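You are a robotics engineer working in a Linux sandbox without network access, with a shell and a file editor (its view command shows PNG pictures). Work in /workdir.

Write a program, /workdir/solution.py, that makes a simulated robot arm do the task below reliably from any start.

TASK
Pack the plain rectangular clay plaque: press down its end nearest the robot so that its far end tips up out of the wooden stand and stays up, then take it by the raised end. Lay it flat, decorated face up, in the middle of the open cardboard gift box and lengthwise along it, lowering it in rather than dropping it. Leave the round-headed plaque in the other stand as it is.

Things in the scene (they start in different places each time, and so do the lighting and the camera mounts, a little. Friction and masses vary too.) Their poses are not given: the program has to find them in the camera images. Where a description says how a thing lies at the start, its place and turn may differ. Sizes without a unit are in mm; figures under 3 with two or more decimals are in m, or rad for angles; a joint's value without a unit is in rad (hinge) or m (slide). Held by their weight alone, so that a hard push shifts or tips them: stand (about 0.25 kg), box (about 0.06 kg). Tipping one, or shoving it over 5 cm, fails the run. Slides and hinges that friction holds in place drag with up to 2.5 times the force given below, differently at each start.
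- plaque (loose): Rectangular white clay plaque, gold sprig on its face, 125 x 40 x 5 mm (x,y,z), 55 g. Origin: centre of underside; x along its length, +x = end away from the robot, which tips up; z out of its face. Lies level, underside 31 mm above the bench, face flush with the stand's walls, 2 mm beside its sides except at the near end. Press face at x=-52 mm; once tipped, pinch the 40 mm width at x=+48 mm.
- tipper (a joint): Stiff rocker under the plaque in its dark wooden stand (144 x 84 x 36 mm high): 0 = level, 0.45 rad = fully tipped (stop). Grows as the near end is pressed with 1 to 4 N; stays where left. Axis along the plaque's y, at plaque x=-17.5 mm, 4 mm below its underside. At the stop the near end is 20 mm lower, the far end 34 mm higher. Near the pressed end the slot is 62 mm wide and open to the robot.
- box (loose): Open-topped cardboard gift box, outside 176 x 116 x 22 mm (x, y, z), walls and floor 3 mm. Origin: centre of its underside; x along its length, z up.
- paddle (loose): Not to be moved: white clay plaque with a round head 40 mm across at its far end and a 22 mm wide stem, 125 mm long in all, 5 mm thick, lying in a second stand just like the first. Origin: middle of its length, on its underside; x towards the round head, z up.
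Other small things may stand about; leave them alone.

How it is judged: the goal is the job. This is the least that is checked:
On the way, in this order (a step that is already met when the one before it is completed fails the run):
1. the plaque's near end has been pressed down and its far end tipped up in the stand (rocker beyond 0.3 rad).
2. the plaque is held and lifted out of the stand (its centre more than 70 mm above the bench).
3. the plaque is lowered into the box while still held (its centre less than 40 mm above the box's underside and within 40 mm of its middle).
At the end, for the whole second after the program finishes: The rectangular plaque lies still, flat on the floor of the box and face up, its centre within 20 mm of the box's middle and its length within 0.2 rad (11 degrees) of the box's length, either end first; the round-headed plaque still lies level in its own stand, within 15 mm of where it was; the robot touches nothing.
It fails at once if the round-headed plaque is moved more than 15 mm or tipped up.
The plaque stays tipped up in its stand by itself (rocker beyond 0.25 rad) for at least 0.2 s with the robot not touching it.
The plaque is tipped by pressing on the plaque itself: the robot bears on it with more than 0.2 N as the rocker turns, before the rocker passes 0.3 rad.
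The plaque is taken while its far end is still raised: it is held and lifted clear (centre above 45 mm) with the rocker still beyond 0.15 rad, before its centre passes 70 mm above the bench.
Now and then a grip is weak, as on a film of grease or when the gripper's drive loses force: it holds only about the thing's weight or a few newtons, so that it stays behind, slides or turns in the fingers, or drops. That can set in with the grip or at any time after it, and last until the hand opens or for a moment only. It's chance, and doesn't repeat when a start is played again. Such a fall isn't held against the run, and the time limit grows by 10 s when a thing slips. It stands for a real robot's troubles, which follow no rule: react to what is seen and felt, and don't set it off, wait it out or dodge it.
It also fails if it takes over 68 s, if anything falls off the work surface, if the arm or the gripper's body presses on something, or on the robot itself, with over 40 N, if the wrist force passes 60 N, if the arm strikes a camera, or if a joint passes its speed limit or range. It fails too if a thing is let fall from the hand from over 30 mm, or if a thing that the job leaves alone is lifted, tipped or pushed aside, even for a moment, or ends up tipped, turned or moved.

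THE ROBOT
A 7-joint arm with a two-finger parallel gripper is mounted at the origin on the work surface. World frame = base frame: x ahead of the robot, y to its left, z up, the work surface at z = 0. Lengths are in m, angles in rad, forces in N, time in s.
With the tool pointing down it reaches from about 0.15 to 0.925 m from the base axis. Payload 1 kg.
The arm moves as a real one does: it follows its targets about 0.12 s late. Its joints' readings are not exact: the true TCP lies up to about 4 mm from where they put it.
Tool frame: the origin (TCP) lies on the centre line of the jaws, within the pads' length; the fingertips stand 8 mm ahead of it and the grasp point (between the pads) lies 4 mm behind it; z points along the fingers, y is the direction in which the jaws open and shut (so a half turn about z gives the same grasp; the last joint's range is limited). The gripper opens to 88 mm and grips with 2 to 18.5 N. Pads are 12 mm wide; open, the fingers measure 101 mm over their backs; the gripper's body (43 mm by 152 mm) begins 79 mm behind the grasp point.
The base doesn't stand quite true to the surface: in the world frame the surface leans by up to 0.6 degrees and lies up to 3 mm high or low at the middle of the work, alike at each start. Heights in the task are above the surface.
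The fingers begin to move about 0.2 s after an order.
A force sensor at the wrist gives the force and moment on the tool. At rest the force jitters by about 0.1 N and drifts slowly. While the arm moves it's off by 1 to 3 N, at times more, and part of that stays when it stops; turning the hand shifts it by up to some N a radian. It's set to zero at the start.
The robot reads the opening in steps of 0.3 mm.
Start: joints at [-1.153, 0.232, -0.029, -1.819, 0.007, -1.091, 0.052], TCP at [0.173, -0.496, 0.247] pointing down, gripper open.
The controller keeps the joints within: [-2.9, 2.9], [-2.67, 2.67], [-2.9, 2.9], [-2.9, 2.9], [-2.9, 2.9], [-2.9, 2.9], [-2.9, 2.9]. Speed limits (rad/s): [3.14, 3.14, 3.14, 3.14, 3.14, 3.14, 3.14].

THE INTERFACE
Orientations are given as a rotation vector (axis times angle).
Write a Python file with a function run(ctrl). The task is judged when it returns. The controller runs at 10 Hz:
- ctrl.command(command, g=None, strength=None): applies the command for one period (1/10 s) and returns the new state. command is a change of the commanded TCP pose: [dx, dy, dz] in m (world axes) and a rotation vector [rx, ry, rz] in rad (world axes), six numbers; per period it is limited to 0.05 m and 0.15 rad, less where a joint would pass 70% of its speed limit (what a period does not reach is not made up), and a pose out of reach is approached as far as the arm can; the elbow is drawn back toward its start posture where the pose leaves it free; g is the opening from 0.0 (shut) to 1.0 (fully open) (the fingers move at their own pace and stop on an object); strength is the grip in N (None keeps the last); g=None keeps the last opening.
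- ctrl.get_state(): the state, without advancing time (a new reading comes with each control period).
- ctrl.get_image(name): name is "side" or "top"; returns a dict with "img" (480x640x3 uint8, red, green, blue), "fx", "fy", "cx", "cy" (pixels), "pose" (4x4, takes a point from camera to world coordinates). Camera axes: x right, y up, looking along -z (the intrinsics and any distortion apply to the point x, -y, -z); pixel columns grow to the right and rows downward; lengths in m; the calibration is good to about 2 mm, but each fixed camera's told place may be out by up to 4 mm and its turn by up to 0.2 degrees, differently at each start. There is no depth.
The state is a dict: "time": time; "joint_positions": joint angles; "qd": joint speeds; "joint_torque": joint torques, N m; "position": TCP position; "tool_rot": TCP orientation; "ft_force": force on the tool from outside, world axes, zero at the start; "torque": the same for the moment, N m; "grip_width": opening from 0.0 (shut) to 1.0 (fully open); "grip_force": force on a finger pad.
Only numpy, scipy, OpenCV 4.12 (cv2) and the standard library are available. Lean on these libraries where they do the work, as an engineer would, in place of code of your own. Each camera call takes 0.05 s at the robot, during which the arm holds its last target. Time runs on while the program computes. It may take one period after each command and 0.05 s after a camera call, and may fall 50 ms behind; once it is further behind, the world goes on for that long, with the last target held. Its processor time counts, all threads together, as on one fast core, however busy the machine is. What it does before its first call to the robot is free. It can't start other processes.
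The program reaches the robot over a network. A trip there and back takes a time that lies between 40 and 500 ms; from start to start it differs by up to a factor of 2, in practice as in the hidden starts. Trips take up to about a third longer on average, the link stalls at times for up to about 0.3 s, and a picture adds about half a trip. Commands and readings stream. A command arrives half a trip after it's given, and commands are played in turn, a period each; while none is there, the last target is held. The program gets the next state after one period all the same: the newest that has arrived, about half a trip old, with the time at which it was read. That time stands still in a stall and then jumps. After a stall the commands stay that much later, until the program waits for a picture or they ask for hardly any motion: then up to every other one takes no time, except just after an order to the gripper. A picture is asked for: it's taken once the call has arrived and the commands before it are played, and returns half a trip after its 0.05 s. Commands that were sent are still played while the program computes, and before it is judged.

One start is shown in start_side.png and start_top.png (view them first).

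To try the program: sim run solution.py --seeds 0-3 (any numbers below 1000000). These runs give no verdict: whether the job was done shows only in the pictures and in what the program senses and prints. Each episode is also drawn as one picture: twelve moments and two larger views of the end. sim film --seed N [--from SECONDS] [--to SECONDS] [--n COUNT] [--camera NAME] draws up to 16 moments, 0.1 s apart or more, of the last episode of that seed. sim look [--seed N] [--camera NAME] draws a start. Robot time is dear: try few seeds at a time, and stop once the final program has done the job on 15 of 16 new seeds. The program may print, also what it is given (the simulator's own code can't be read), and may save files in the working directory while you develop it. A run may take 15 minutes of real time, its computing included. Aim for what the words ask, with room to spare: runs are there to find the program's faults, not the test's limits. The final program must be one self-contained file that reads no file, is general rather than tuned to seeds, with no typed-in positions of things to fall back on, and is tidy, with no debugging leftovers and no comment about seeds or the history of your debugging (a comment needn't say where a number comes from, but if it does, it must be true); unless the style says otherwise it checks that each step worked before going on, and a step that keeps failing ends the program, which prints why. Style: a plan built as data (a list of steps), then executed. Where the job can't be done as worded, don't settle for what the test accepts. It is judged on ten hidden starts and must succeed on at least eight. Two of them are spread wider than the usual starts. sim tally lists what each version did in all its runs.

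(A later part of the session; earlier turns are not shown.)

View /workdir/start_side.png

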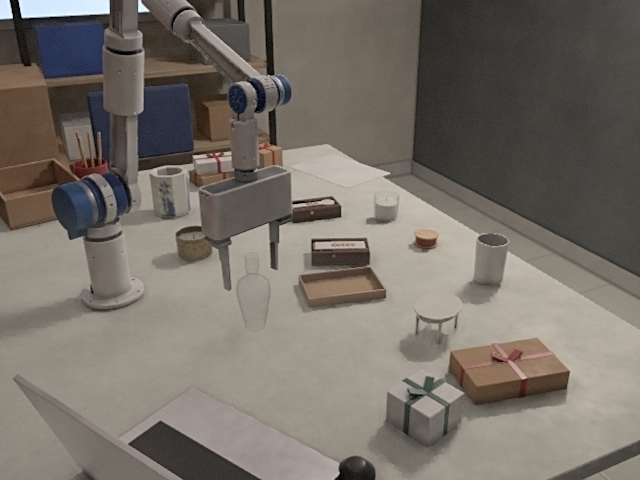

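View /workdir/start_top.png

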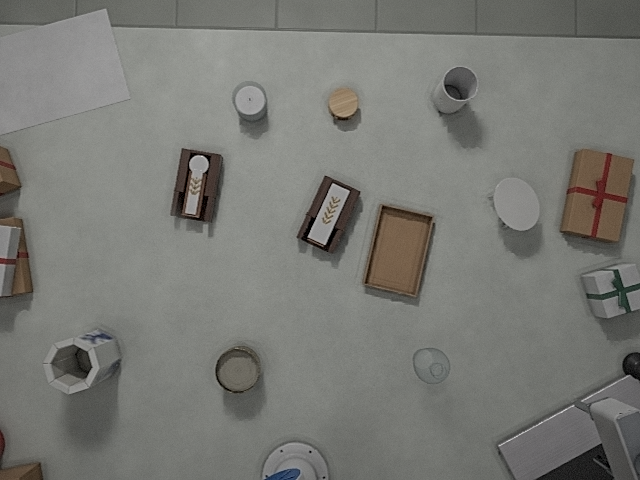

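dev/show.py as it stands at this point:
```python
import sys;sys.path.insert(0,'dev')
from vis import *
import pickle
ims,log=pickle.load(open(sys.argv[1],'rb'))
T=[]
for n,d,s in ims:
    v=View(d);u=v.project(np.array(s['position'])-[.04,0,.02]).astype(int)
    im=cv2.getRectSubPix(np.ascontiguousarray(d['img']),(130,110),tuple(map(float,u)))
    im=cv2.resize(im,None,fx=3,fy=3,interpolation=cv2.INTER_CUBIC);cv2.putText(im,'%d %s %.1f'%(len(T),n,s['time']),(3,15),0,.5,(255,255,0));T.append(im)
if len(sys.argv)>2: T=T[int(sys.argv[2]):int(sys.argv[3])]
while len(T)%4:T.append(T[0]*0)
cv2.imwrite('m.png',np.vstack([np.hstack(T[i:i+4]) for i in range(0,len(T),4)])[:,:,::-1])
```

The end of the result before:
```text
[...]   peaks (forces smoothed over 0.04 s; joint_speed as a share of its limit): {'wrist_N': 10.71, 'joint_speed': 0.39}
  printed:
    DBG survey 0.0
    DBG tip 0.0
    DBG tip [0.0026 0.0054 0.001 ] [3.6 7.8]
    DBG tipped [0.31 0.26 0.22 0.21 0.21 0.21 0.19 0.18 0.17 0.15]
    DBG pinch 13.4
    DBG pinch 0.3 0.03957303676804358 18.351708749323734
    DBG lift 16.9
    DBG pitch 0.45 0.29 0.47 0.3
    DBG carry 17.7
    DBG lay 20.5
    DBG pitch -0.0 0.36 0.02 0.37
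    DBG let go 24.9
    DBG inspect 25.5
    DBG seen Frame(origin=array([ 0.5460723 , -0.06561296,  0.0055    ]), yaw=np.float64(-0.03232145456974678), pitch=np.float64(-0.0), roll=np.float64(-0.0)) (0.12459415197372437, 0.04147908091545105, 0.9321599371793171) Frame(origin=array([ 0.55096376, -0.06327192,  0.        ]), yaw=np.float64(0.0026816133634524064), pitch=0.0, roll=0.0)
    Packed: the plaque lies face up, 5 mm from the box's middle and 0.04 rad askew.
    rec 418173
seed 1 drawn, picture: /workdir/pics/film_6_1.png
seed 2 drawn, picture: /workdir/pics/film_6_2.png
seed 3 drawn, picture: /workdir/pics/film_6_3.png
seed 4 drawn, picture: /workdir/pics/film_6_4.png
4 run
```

```bash
cd /workdir; python3 dev/show.py dev/rec/a_417540.pkl; python3 - <<'E'
import pickle,numpy as np,cv2
np.set_printoptions(precision=2,suppress=True,linewidth=200)
ims,log=pickle.load(open('dev/rec/a_417540.pkl','rb'))
for c,g,st,s in log:
    if s['time']<18.5 or 36<s['time']<41: print('%.2f'%s['time'],c[:3]*1000,g,s['position']*1000,s['ft_force'],'%.1f %.1f %.3f'%(s['grip_width']*88,s['grip_force'],np.abs(s['qd']).max()))
cv2.imwrite('z.png',np.hstack([cv2.resize(ims[i][1]['img'][150:270,350:470,::-1],None,fx=6,fy=6,interpolation=cv2.INTER_CUBIC) for i in (0,3)]))
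E
```

View /workdir/m.png

View /workdir/z.png

```text
0.44 [0. 0. 0.] 0.0 [ 172.4  -495.36  246.12] [-0.04 -0.12 -0.03] 88.1 0.0 0.002
0.54 [0. 0. 0.] None [ 172.41 -495.36  246.13] [ 0.08  0.15 -0.03] 88.1 0.0 0.002
0.64 [ 0.97  0.7  -0.05] None [ 172.4  -495.36  246.13] [-0.01  0.06  0.08] 86.8 0.0 0.001
0.74 [ 2.82  2.03 -0.14] None [ 172.4  -495.35  246.18] [-0.   -0.   -0.03] 72.2 0.0 0.021
0.84 [ 4.56  3.28 -0.23] None [ 173.   -495.13  246.65] [-0.15 -0.01  0.22] 53.9 0.0 0.060
0.94 [ 6.17  4.45 -0.31] None [ 176.2  -493.02  246.56] [-0.32  0.38 -0.05] 35.6 0.0 0.105
1.04 [ 7.67  5.53 -0.39] None [ 181.37 -489.36  246.17] [-0.32 -0.28  0.78] 16.6 0.0 0.149
1.14 [ 9.04  6.52 -0.46] None [ 188.03 -484.63  245.79] [-0.74  0.07 -0.71] 2.7 0.0 0.190
1.24 [10.3   7.43 -0.52] None [ 196.05 -478.92  245.37] [-0.21  0.02 -0.1 ] 0.3 0.0 0.228
1.34 [11.43  8.24 -0.58] None [ 205.36 -472.25  244.9 ] [0.55 0.09 0.61] 0.3 0.0 0.261
1.44 [12.45  8.98 -0.63] None [ 215.85 -464.72  244.36] [ 1.47  0.73 -0.65] 0.3 0.0 0.293
1.54 [13.35  9.62 -0.68] None [ 227.4  -456.4   243.78] [0.02 0.4  0.27] 0.3 0.0 0.322
1.64 [14.12 10.19 -0.71] None [ 239.93 -447.38  243.16] [-0.64  1.63 -0.55] 0.3 0.0 0.347
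1.74 [14.78 10.66 -0.75] None [ 253.33 -437.71  242.5 ] [-0.63  0.61 -0.62] 0.3 0.0 0.366
1.84 [15.32 11.05 -0.77] None [ 267.49 -427.49  241.79] [0.37 0.75 1.73] 0.3 0.0 0.385
1.94 [15.74 11.35 -0.8 ] None [ 282.3  -416.81  241.05] [ 1.67  1.58 -0.52] 0.3 0.0 0.401
2.04 [16.04 11.57 -0.81] None [ 297.64 -405.74  240.29] [-0.15  0.81  0.3 ] 0.3 0.0 0.413
2.14 [16.22 11.69 -0.82] None [ 313.36 -394.38  239.53] [ 0.46  2.2  -0.39] 0.3 0.0 0.422
2.24 [16.28 11.74 -0.82] None [ 329.35 -382.79  239.28] [ 1.83  1.38 -0.61] 0.3 0.0 0.430
2.34 [16.22 11.69 -0.82] None [ 345.12 -370.68  238.71] [0.28 1.35 0.47] 0.3 0.0 0.436
2.44 [16.04 11.57 -0.81] None [ 360.72 -358.43  237.37] [-0.31  0.24  0.11] 0.3 0.0 0.437
2.54 [15.74 11.35 -0.8 ] None [ 376.83 -346.77  236.53] [0.06 1.39 0.12] 0.3 0.0 0.437
2.64 [15.32 11.05 -0.77] None [ 392.86 -335.33  235.76] [0.94 1.25 0.56] 0.3 0.0 0.433
2.74 [14.78 10.66 -0.75] None [ 408.67 -324.15  234.97] [-0.16  0.52  1.58] 0.3 0.0 0.429
2.84 [14.12 10.19 -0.71] None [ 423.89 -313.16  234.22] [0.73 0.82 0.06] 0.3 0.0 0.421
2.94 [13.35  9.62 -0.68] None [ 438.56 -302.55  233.48] [-0.39  0.68  0.6 ] 0.3 0.0 0.409
3.04 [12.45  8.98 -0.63] None [ 452.56 -292.41  232.77] [ 0.02  0.41 -0.48] 0.3 0.0 0.394
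3.14 [11.43  8.24 -0.58] None [ 465.77 -282.86  232.11] [0.09 1.17 0.25] 0.3 0.0 0.376
3.24 [10.3   7.43 -0.52] None [ 478.08 -273.94  231.49] [ 0.16  1.88 -0.99] 0.3 0.0 0.355
3.34 [ 9.04  6.52 -0.46] None [ 489.36 -265.75  230.91] [-0.56  1.23 -0.62] 0.3 0.0 0.329
3.44 [ 7.67  5.53 -0.39] None [ 499.5  -258.4   230.39] [0.43 1.07 1.08] 0.3 0.0 0.298
3.54 [ 6.17  4.45 -0.31] None [ 508.48 -252.12  229.94] [-0.89  1.28 -0.74] 0.3 0.0 0.265
3.64 [ 4.56  3.28 -0.23] None [ 516.38 -246.9   229.43] [ 0.63  1.27 -1.07] 0.3 0.0 0.226
3.74 [ 2.82  2.03 -0.14] None [ 523.21 -241.83  228.96] [0.69 1.74 0.01] 0.3 0.0 0.183
3.84 [ 0.97  0.7  -0.05] None [ 527.54 -238.96  228.62] [-0.06  1.74 -0.21] 0.3 0.0 0.134
3.94 [ 0.   0.  -2.9] None [ 529.77 -237.86  228.45] [-0.22  1.4  -0.56] 0.3 0.0 0.099
4.04 [ 0.    0.   -8.06] None [ 530.46 -237.48  227.65] [-0.18  1.83  0.15] 0.3 0.0 0.106
4.14 [  0.     0.   -12.29] None [ 531.71 -238.05  224.64] [0.27 1.77 0.61] 0.3 0.0 0.146
4.24 [  0.     0.   -15.58] None [ 531.89 -238.17  216.22] [0.07 1.36 0.  ] 0.3 0.0 0.218
4.34 [  0.     0.   -17.93] None [ 531.38 -237.81  203.  ] [0.25 1.2  0.66] 0.3 0.0 0.292
4.44 [  0.     0.   -19.34] None [ 531.11 -237.64  186.94] [-0.14  1.15  0.66] 0.3 0.0 0.347
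4.54 [  0.     0.   -19.81] None [ 531.06 -237.62  168.99] [0.68 1.51 0.84] 0.3 0.0 0.382
4.64 [  0.     0.   -19.34] None [ 530.99 -237.6   149.76] [0.99 1.23 0.27] 0.3 0.0 0.398
4.74 [  0.     0.   -17.93] None [ 530.88 -237.56  130.13] [0.8  1.53 0.14] 0.3 0.0 0.394
4.84 [  0.     0.   -15.58] None [ 530.76 -237.5   111.06] [0.34 1.81 0.02] 0.3 0.0 0.371
4.94 [  0.     0.   -12.29] None [ 530.61 -237.43   93.47] [-0.02  1.36  0.19] 0.3 0.0 0.329
5.04 [ 0.    0.   -8.06] None [ 530.47 -237.37   78.33] [-0.56  1.62  0.11] 0.3 0.0 0.271
5.14 [ 0.   0.  -2.9] None [ 530.42 -237.38   66.76] [0.26 1.19 0.24] 0.3 0.0 0.194
5.24 [0. 0. 0.] None [ 530.4  -237.5    59.63] [ 0.04  2.04 -0.54] 0.3 0.0 0.097
5.34 [0. 0. 0.] None [ 530.55 -237.5    56.94] [-0.1   1.41 -0.05] 0.3 0.0 0.058
5.44 [0. 0. 0.] None [ 530.37 -237.41   56.48] [0.11 1.48 0.22] 0.3 0.0 0.053
5.54 [0. 0. 0.] None [ 529.95 -237.25   56.29] [0.26 1.58 0.33] 0.3 0.0 0.050
5.64 [0. 0. 0.] None [ 529.95 -237.24   56.23] [ 0.13  1.55 -0.05] 0.3 0.0 0.047
5.74 [0. 0. 0.] None [ 530.33 -237.39   56.33] [-0.14  1.61  0.08] 0.3 0.0 0.046
5.84 [0. 0. 0.] None [ 530.5  -237.46   56.36] [0.15 1.34 0.13] 0.3 0.0 0.045
5.94 [0. 0. 0.] None [ 530.59 -237.49   56.35] [-0.16  1.52  0.19] 0.3 0.0 0.044
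6.04 [0. 0. 0.] None [ 530.64 -237.51   56.36] [-0.04  1.4   0.13] 0.3 0.0 0.042
6.14 [0. 0. 0.] None [ 530.67 -237.51   56.37] [-0.19  1.47  0.13] 0.3 0.0 0.039
6.24 [0. 0. 0.] None [ 530.7  -237.53   56.37] [-0.07  1.4   0.13] 0.3 0.0 0.039
6.34 [0. 0. 0.] None [ 530.71 -237.53   56.38] [-0.22  1.61  0.12] 0.3 0.0 0.037
6.44 [0. 0. 0.] None [ 530.72 -237.53   56.38] [-0.08  1.51  0.06] 0.3 0.0 0.036
6.54 [0. 0. 0.] None [ 530.72 -237.54   56.39] [-0.26  1.5   0.12] 0.3 0.0 0.035
6.64 [0. 0. 0.] None [ 530.73 -237.54   56.38] [-0.2   1.46  0.15] 0.3 0.0 0.032
6.74 [-0.11  0.5  -0.38] None [ 530.73 -237.54   56.38] [-0.13  1.47  0.17] 0.3 0.0 0.032
6.84 [0. 0. 0.] None [ 530.69 -237.43   56.29] [-0.26  1.53 -0.06] 0.3 0.0 0.036
6.94 [0. 0. 0.] None [ 530.62 -237.1    56.05] [-0.    1.69  0.06] 0.3 0.0 0.032
7.04 [0. 0. 0.] None [ 530.63 -237.     56.  ] [-0.01  1.57  0.09] 0.3 0.0 0.030
7.14 [0. 0. 0.] None [ 530.63 -237.02   56.01] [0.05 1.48 0.13] 0.3 0.0 0.029
7.24 [0. 0. 0.] None [ 530.64 -237.04   56.01] [ 0.06  1.51 -0.02] 0.3 0.0 0.026
7.34 [0. 0. 0.] None [ 530.64 -237.05   56.01] [0.   1.68 0.09] 0.3 0.0 0.026
7.44 [0. 0. 0.] None [ 530.65 -237.06   56.01] [-0.15  1.41  0.2 ] 0.3 0.0 0.024
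7.54 [ 0.   0.  -0.7] None [ 530.65 -237.05   56.01] [-0.05  1.43  0.07] 0.3 0.0 0.024
7.64 [ 0.   0.  -0.7] None [ 530.62 -237.05   55.84] [-0.15  1.39  0.15] 0.3 0.0 0.023
7.74 [ 0.   0.  -0.7] None [ 530.61 -237.03   55.22] [0.03 1.35 0.48] 0.3 0.0 0.022
7.84 [ 0.   0.  -0.7] None [ 530.59 -237.03   54.5 ] [-0.13  1.72  0.27] 0.3 0.0 0.020
7.94 [ 0.   0.  -0.7] None [ 530.59 -237.03   53.79] [0.17 1.35 0.31] 0.3 0.0 0.020
8.04 [ 0.   0.  -0.7] None [ 530.6  -237.04   53.1 ] [-0.08  1.33  0.11] 0.3 0.0 0.019
8.14 [ 0.   0.  -0.7] None [ 530.61 -237.03   52.41] [0.11 1.5  0.29] 0.3 0.0 0.018
8.24 [ 0.   0.  -0.7] None [ 530.61 -237.04   51.71] [-0.1   1.56  0.09] 0.3 0.0 0.018
8.34 [ 0.   0.  -0.7] None [ 530.61 -237.04   51.02] [0.18 1.29 0.12] 0.3 0.0 0.017
8.44 [ 0.   0.  -0.7] None [ 530.62 -237.03   50.31] [-0.16  1.57  0.05] 0.3 0.0 0.016
8.54 [ 0.   0.  -0.7] None [ 530.62 -237.04   49.62] [-0.13  1.65 -0.01] 0.3 0.0 0.015
8.64 [ 0.   0.  -0.7] None [ 530.63 -237.05   48.93] [-0.19  1.51  0.2 ] 0.3 0.0 0.015
8.74 [ 0.   0.  -0.7] None [ 530.65 -237.05   48.24] [-0.03  1.38  0.04] 0.3 0.0 0.015
8.84 [ 0.   0.  -0.7] None [ 530.67 -237.06   47.55] [0.   1.37 0.24] 0.3 0.0 0.014
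8.94 [ 0.   0.  -0.7] None [ 530.7  -237.07   46.86] [-0.3   1.44  0.09] 0.3 0.0 0.014
9.04 [ 0.   0.  -0.7] None [ 530.73 -237.08   46.18] [-0.05  1.43 -0.04] 0.3 0.0 0.013
9.14 [ 0.   0.  -0.7] None [ 530.76 -237.09   45.49] [0.02 1.59 0.21] 0.3 0.0 0.014
9.24 [ 0.   0.  -0.7] None [ 530.8  -237.1    44.81] [-0.01  1.59  0.18] 0.3 0.0 0.013
9.34 [ 0.   0.  -0.7] None [ 530.84 -237.13   44.13] [-0.21  1.41  0.08] 0.3 0.0 0.013
9.44 [ 0.   0.  -0.7] None [ 530.89 -237.14   43.46] [-0.21  1.55  0.18] 0.3 0.0 0.013
9.54 [ 0.   0.  -0.7] None [ 530.93 -237.16   42.78] [0.04 1.65 0.32] 0.3 0.2 0.012
9.64 [ 0.   0.  -0.7] None [ 530.91 -237.2    42.52] [-0.62  1.84  3.02] 0.3 1.5 0.013
9.74 [ 0.   0.  -0.7] None [ 530.92 -237.41   41.93] [-0.77  1.76  3.66] 0.3 1.6 0.016
9.84 [ 0.   0.  -0.7] None [ 530.9  -237.58   41.13] [-1.13  1.54  3.61] 0.3 1.6 0.015
9.94 [ 0.   0.  -0.7] None [ 530.89 -237.74   40.33] [-1.36  1.44  3.25] 0.3 1.7 0.014
10.04 [ 0.   0.  -0.7] None [ 530.92 -237.85   39.58] [-1.06  0.94  3.44] 0.3 1.7 0.016
10.14 [ 0.   0.  -0.7] None [ 530.81 -237.9    38.76] [-1.    0.51  3.52] 0.3 1.7 0.014
10.24 [ 0.   0.  -0.7] None [ 530.72 -237.95   38.02] [-0.99  0.36  3.57] 0.3 1.7 0.015
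10.34 [ 0.   0.  -0.7] None [ 530.73 -237.79   37.25] [-0.66  0.28  3.29] 0.3 1.7 0.014
10.44 [ 0.   0.  -0.7] None [ 530.79 -237.48   36.48] [-0.73  0.31  3.59] 0.3 1.7 0.014
10.54 [ 0.   0.  -0.7] None [ 530.81 -237.29   35.73] [-0.79  0.26  3.12] 0.3 1.7 0.014
10.64 [ 0.   0.  -0.7] None [ 530.79 -237.19   34.99] [-0.57  0.14  3.04] 0.3 1.6 0.013
10.74 [ 0.   0.  -0.7] None [ 530.77 -237.12   34.28] [-0.44  0.33  3.09] 0.3 1.6 0.014
10.84 [ 0.   0.  -0.7] None [ 530.77 -237.08   33.57] [-0.62  0.36  3.16] 0.3 1.6 0.012
10.94 [ 0.   0.  -0.7] None [ 530.77 -237.06   32.86] [-0.38  0.46  3.32] 0.3 1.6 0.012
11.04 [ 0.   0.  -0.7] None [ 530.78 -237.04   32.16] [-0.52  0.1   3.1 ] 0.3 1.6 0.015
11.14 [ 0.   0.  -0.7] None [ 530.8  -237.02   31.44] [-0.24  0.43  2.83] 0.3 1.6 0.015
11.24 [ 0.   0.  -0.7] None [ 530.83 -236.99   30.75] [-0.3   0.55  2.87] 0.3 1.5 0.012
11.34 [ 0.   0.  -0.7] None [ 530.81 -236.92   30.04] [-0.4   0.6   2.87] 0.3 1.5 0.011
11.44 [ 0.   0.  -0.7] None [ 530.69 -236.82   29.28] [-0.3   0.26  2.84] 0.3 1.5 0.012
11.54 [ 0.   0.  -0.7] None [ 530.51 -236.74   28.53] [-0.63  0.59  2.97] 0.3 1.4 0.013
11.64 [ 0.   0.  -0.7] None [ 530.42 -236.93   28.04] [-1.05  0.71  5.08] 0.3 2.6 0.009
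11.74 [ 0.   0.  -0.7] None [ 530.36 -237.33   27.73] [-1.51  0.69  6.79] 0.3 3.4 0.010
11.84 [0.   0.   2.93] None [ 530.29 -237.79   27.43] [-2.2   0.46  8.49] 0.3 4.2 0.011
11.94 [0.   0.   7.71] None [ 530.21 -237.98   27.38] [-1.67  0.39  7.55] 0.3 3.8 0.005
12.04 [ 0.    0.   10.91] None [ 529.05 -236.77   28.63] [ 0.39  1.61 -0.28] 0.3 0.0 0.113
12.14 [ 0.   0.  12.5] None [ 527.85 -235.61   35.21] [-0.01  2.11 -0.59] 0.3 0.0 0.182
12.24 [ 0.   0.  12.5] None [ 529.08 -235.7    47.13] [-0.13  1.76  0.5 ] 0.3 0.0 0.223
12.34 [ 0.    0.   10.91] None [ 530.42 -235.94   60.62] [ 0.68  0.95 -0.27] 0.3 0.0 0.240
12.44 [0.   0.   7.71] None [ 530.99 -236.15   73.33] [0.3  1.12 0.27] 0.3 0.0 0.226
12.54 [0.   0.   2.93] None [ 531.02 -236.65   83.87] [-0.33  1.54  0.54] 0.3 0.0 0.177
12.64 [0. 0. 0.] None [ 531.04 -236.94   90.82] [0.03 1.51 0.43] 0.3 0.0 0.097
12.74 [0. 0. 0.] None [ 530.86 -236.98   93.51] [-0.23  1.24  0.45] 0.3 0.0 0.030
12.84 [0. 0. 0.] None [ 530.52 -236.91   93.73] [ 0.05  1.63 -0.05] 0.3 0.0 0.006
13.11 [0. 0. 0.] 0.7500000000000001 [ 530.54 -237.     93.87] [-0.06  1.69  0.12] 0.3 0.0 0.002
13.21 [0. 0. 2.] None [ 530.59 -237.01   93.9 ] [-0.09  1.49  0.21] 0.3 0.0 0.002
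13.31 [0. 0. 2.] None [ 530.44 -236.97   94.3 ] [ 0.24  1.69 -0.07] 1.7 0.0 0.025
13.41 [ 2.06  1.69 -0.  ] None [ 530.51 -237.     96.06] [-0.06  1.24 -0.24] 16.3 0.0 0.035
13.51 [ 5.6   4.58 -0.  ] None [ 531.21 -236.84   97.73] [-0.1   1.58  0.26] 34.6 0.0 0.037
13.61 [ 8.26  6.75 -0.01] None [ 533.27 -234.99   98.17] [ 0.    0.83 -0.11] 52.9 0.0 0.108
13.71 [10.03  8.2  -0.01] None [ 539.59 -229.52   98.41] [-0.4   1.32 -0.39] 64.2 0.0 0.177
13.81 [10.91  8.93 -0.02] None [ 548.41 -222.36   98.99] [ 0.42  0.66 -0.26] 65.8 0.0 0.228
13.91 [10.91  8.93 -0.03] None [ 558.54 -214.25   99.13] [0.25 1.11 0.01] 65.8 0.0 0.261
14.01 [10.03  8.2  -0.04] None [ 569.14 -205.56   98.67] [ 0.21  0.76 -0.03] 65.8 0.0 0.271
14.11 [ 8.26  6.76 -0.04] None [ 579.63 -196.95   98.26] [0.11 1.11 0.4 ] 65.8 0.0 0.259
14.21 [ 5.61  4.59 -0.03] None [ 589.15 -189.14   98.  ] [-0.21  1.11  1.01] 65.8 0.0 0.225
14.31 [ 2.07  1.69 -0.01] None [ 596.83 -182.84   97.85] [-0.05  1.25  0.23] 65.8 0.0 0.170
14.41 [ 0.   0.  -2.5] None [ 601.74 -178.8    97.76] [-0.22  1.75  0.23] 65.8 0.0 0.092
14.51 [ 0.    0.   -4.64] None [ 603.89 -177.26   97.15] [-0.24  1.82 -0.1 ] 65.8 0.0 0.043
14.61 [ 0.   0.  -2.5] None [ 605.09 -177.32   94.99] [-0.04  1.61  0.35] 65.8 0.0 0.072
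14.71 [ 0.   0.  -2.6] None [ 605.41 -177.33   91.43] [-0.09  1.55  0.22] 65.8 0.0 0.056
14.81 [ 0.   0.  -6.2] None [ 604.94 -177.1    88.18] [-0.05  1.28 -0.  ] 65.8 0.0 0.052
14.91 [ 0.   0.  -7.4] None [ 604.96 -177.11   84.57] [-0.08  1.28  0.68] 65.8 0.0 0.094
15.01 [ 0.   0.  -6.2] None [ 604.77 -177.09   78.5 ] [-0.08  0.77  0.71] 65.8 0.0 0.124
15.11 [ 0.   0.  -2.6] None [ 604.35 -177.01   71.33] [-0.22  0.83  0.25] 65.8 0.0 0.118
15.21 [0. 0. 0.] None [ 604.01 -176.93   65.72] [-0.38  1.08 -0.35] 65.8 0.0 0.070
15.31 [0. 0. 0.] None [ 604.08 -176.76   63.34] [-0.18  1.54 -0.21] 65.8 0.0 0.023
15.41 [0. 0. 0.] None [ 604.44 -176.45   63.17] [0.04 1.3  0.22] 65.8 0.0 0.007
15.51 [0. 0. 0.] None [ 604.6  -176.07   63.17] [-0.06  1.54  0.24] 65.8 0.0 0.005
15.61 [0. 0. 0.] 0.0 [ 604.52 -176.17   63.17] [-0.1   1.38  0.1 ] 65.8 0.0 0.009
15.71 [0. 0. 0.] None [ 604.4  -176.44   63.17] [-0.36  1.4   0.02] 65.8 0.0 0.006
15.81 [0. 0. 0.] None [ 604.33 -176.53   63.17] [-0.08  1.52  0.18] 64.5 0.0 0.005
15.91 [0. 0. 0.] None [ 604.35 -176.6    63.18] [-0.04  1.58  0.31] 50.2 0.3 0.043
16.01 [0. 0. 0.] None [ 604.45 -176.78   63.27] [-0.08  1.22  0.82] 39.6 18.3 0.006
16.11 [0. 0. 0.] None [ 604.43 -176.75   63.26] [-0.11  0.97  0.68] 39.6 18.3 0.003
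16.21 [0. 0. 0.] None [ 604.3  -176.92   63.23] [-0.14  1.13  0.09] 39.9 3.5 0.004
16.31 [0. 0. 0.] None [ 604.25 -176.92   63.16] [-0.04  1.06  0.5 ] 39.9 2.1 0.004
16.41 [0.   0.   2.22] None [ 604.22 -176.88   63.12] [0.06 0.91 0.61] 39.9 2.1 0.003
16.51 [0.   0.   5.56] None [ 603.85 -176.57   63.08] [0.14 0.82 0.1 ] 39.9 2.1 0.030
16.61 [0.   0.   7.22] None [ 603.22 -176.24   64.65] [ 0.29  0.86 -0.33] 40.2 2.1 0.081
16.71 [0.   0.   7.22] None [ 603.4  -176.25   70.47] [-0.05  1.19 -0.33] 39.9 2.1 0.122
16.81 [0.   0.   5.56] None [ 603.85 -176.33   78.3 ] [-0.27  1.7   0.02] 17.3 0.0 0.130
16.91 [0. 0. 0.] None [ 604.28 -176.41   85.64] [0.21 1.17 0.06] 2.0 0.0 0.111
17.01 [0. 0. 0.] None [ 604.66 -176.63   90.28] [-0.07  1.23  0.44] 0.3 0.0 0.038
17.11 [0. 0. 0.] 0.6818181818181819 [ 604.43 -176.62   90.98] [-0.2   1.33  0.23] 0.3 0.0 0.010
17.21 [0. 0. 0.] None [ 604.26 -176.66   90.96] [-0.24  1.57  0.18] 0.3 0.0 0.003
17.31 [0. 0. 0.] None [ 604.19 -176.72   90.96] [-0.08  1.47  0.02] 1.7 0.0 0.003
17.41 [0. 0. 0.] None [ 604.16 -176.73   90.96] [-0.23  1.42 -0.04] 16.3 0.0 0.004
17.51 [0. 0. 0.] None [ 604.34 -176.78   91.09] [-0.07  1.42 -0.09] 34.6 0.0 0.004
17.61 [0. 0. 0.] None [ 604.38 -176.76   91.14] [-0.28  1.48  0.19] 52.9 0.0 0.004
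17.71 [0. 0. 0.] None [ 604.38 -176.75   91.15] [-0.14  1.41  0.07] 59.2 0.0 0.003
17.81 [0. 0. 0.] None [ 604.39 -176.75   91.17] [-0.1   1.41  0.27] 59.9 0.0 0.004
17.91 [0.   0.   2.69] None [ 604.4  -176.75   91.18] [-0.02  1.43  0.2 ] 59.9 0.0 0.003
18.01 [0.   0.   7.44] None [ 604.16 -176.65   91.36] [-0.17  1.49 -0.06] 59.9 0.0 0.037
18.11 [ 0.    0.   11.25] None [ 603.82 -176.47   94.38] [ 0.29  1.63 -0.11] 59.9 0.0 0.109
18.21 [ 0.   0.  14.1] None [ 603.99 -176.48  102.43] [ 0.1   1.71 -0.11] 59.9 0.0 0.183
18.31 [ 0.  0. 16.] None [ 604.27 -176.62  114.38] [ 0.21  1.74 -0.45] 59.9 0.0 0.245
18.41 [ 0.    0.   16.95] None [ 604.47 -176.71  128.93] [ 0.72  0.78 -0.  ] 59.9 0.0 0.291
36.09 [  3.02   0.06 -12.12] None [435.72 274.71 146.56] [ 0.08  1.09 -1.08] 39.9 18.2 0.168
36.19 [  3.34   0.06 -13.4 ] None [438.03 274.19 135.75] [-0.24  0.94 -0.58] 39.9 18.2 0.204
36.29 [  3.53   0.07 -14.17] None [441.06 273.68 123.37] [ 0.93  1.49 -0.79] 39.9 18.2 0.227
36.39 [  3.59   0.07 -14.43] None [444.54 273.23 109.9 ] [ 1.18 -0.34 -0.24] 39.9 18.2 0.241
36.49 [  3.53   0.07 -14.17] None [448.23 272.75  95.77] [ 0.84  0.6  -0.24] 39.9 18.2 0.245
36.59 [  3.34   0.06 -13.4 ] None [452.02 272.25  81.49] [-0.73  0.67 -0.83] 39.9 18.2 0.245
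36.69 [  3.02   0.06 -12.12] None [455.42 271.56  67.39] [0.47 0.11 0.16] 39.9 18.2 0.237
36.79 [  2.57   0.05 -10.32] None [457.84 271.46  53.93] [-0.08  0.91 -1.73] 39.9 18.2 0.222
36.89 [ 1.99  0.04 -8.01] None [460.54 271.91  42.13] [-0.18  0.81 -0.91] 39.9 18.2 0.196
36.99 [ 1.29  0.02 -5.18] None [463.33 272.42  32.43] [ 0.24  0.98 -0.53] 39.9 18.2 0.158
37.09 [ 0.46  0.01 -1.84] None [465.38 272.71  25.02] [ 0.4   0.8  -0.74] 39.9 18.2 0.113
37.19 [0. 0. 0.] None [466.6  272.85  20.43] [ 0.5   1.18 -0.95] 39.9 18.2 0.055
37.29 [0. 0. 0.] None [467.18 272.99  18.71] [ 0.52  1.08 -0.76] 39.9 18.2 0.014
37.39 [0. 0. 0.] None [467.44 273.14  18.55] [ 0.51  1.34 -0.74] 39.9 18.2 0.004
37.49 [0. 0. 0.] None [467.51 273.21  18.54] [ 0.59  1.04 -0.8 ] 39.9 18.2 0.004
37.59 [0. 0. 0.] None [467.53 273.23  18.52] [ 0.5   1.19 -0.76] 39.9 18.2 0.004
37.69 [ 0.   0.  -0.7] None [467.55 273.25  18.52] [ 0.65  0.92 -0.84] 39.9 18.2 0.005
37.79 [ 0.   0.  -0.7] None [467.64 273.27  18.33] [ 0.59  0.96 -0.84] 39.9 18.2 0.010
37.89 [ 0.   0.  -0.7] None [467.72 273.31  17.7 ] [ 0.47  1.04 -0.59] 39.9 18.2 0.010
37.99 [ 0.   0.  -0.7] None [467.83 273.35  17.  ] [ 0.55  1.11 -0.82] 39.9 18.2 0.014
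38.09 [ 0.   0.  -0.7] None [467.93 273.43  16.33] [ 0.3   1.09 -0.71] 39.9 18.2 0.013
38.19 [ 0.   0.  -0.7] None [468.05 273.49  15.68] [ 0.54  1.09 -1.01] 39.9 18.2 0.011
38.29 [ 0.   0.  -0.7] None [468.13 273.53  15.01] [ 0.92  0.93 -0.69] 39.9 18.2 0.015
38.39 [ 0.   0.  -0.7] None [467.89 273.41  14.22] [ 0.67  0.88 -0.4 ] 39.9 18.2 0.013
38.49 [ 0.   0.  -0.7] None [467.7  273.3   13.45] [ 0.79  1.03 -0.57] 39.9 18.2 0.013
38.59 [ 0.   0.  -0.7] None [467.59 273.23  12.7 ] [ 0.79  1.03 -0.58] 39.9 18.2 0.012
38.69 [ 0.   0.  -0.7] None [467.61 273.25  12.17] [0.52 0.98 1.51] 39.9 19.3 0.005
38.79 [0.   0.   1.03] None [467.64 273.26  11.94] [-0.14  0.66  4.58] 39.9 20.7 0.003
38.89 [0.   0.   1.03] None [467.66 273.26  11.86] [-0.43  0.5   5.08] 39.9 21.0 0.003
38.99 [0. 0. 0.] 0.6818181818181819 [467.67 273.26  11.86] [-0.47  0.43  5.29] 39.9 21.1 0.004
39.09 [0. 0. 0.] None [467.63 273.25  11.88] [0.18 1.02 4.79] 39.9 20.8 0.004
39.19 [0. 0. 0.] None [467.62 272.93  11.93] [ 0.7  -0.4   4.25] 41.2 2.3 0.034
39.29 [0. 0. 0.] None [467.55 272.31  12.  ] [ 0.16 -0.57  3.66] 54.9 1.9 0.006
39.39 [0. 0. 0.] None [467.47 272.16  12.08] [ 0.22 -0.29  2.95] 59.5 1.5 0.002
39.49 [0. 0. 0.] None [467.45 272.21  12.15] [ 0.19 -0.1   2.16] 59.9 1.1 0.004
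39.59 [0.   0.   3.14] None [467.38 272.49  12.21] [0.61 0.24 1.7 ] 59.9 0.9 0.007
39.69 [0.   0.   8.78] None [467.1  273.06  12.89] [ 0.67  0.9  -0.18] 59.9 0.0 0.046
39.79 [ 0.    0.   13.48] None [466.12 272.8   16.84] [ 0.73  1.4  -0.18] 59.9 0.0 0.125
39.89 [ 0.    0.   17.25] None [465.79 272.71  26.12] [ 0.09  0.54 -0.64] 59.9 0.0 0.210
39.99 [ 0.    0.   20.07] None [466.47 273.27  40.46] [ 0.24  0.16 -0.54] 59.9 0.0 0.290
40.09 [ 0.    0.   21.95] None [466.76 274.01  58.23] [-0.6   0.95 -1.45] 59.9 0.0 0.350
40.19 [ 0.    0.   22.89] None [466.85 274.08  78.39] [ 0.26  1.84 -0.8 ] 59.9 0.0 0.399
40.29 [ 0.    0.   22.89] None [466.94 274.09 100.3 ] [1.15 1.45 0.39] 59.9 0.0 0.430
40.39 [ 0.    0.   21.95] None [467.   274.15 123.06] [0.47 0.95 0.45] 59.9 0.0 0.443
40.49 [ 0.    0.   20.07] None [467.03 274.21 145.73] [ 0.49  1.11 -0.59] 59.9 0.0 0.439
40.59 [ 0.    0.   17.25] None [467.05 274.26 167.37] [ 0.68  0.35 -1.34] 59.9 0.0 0.412
40.69 [ 0.    0.   13.48] None [467.08 274.24 187.03] [-0.05  0.66 -0.84] 59.9 0.0 0.367
40.79 [0.   0.   8.78] None [467.09 274.27 203.79] [0.89 1.68 0.16] 59.9 0.0 0.303
40.89 [0.   0.   3.14] None [467.22 274.05 216.58] [ 0.04  1.85 -0.06] 59.9 0.0 0.216
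40.99 [-0.6  -1.57  0.04] None [467.43 273.66 224.28] [0.62 1.09 0.58] 59.9 0.0 0.111
```

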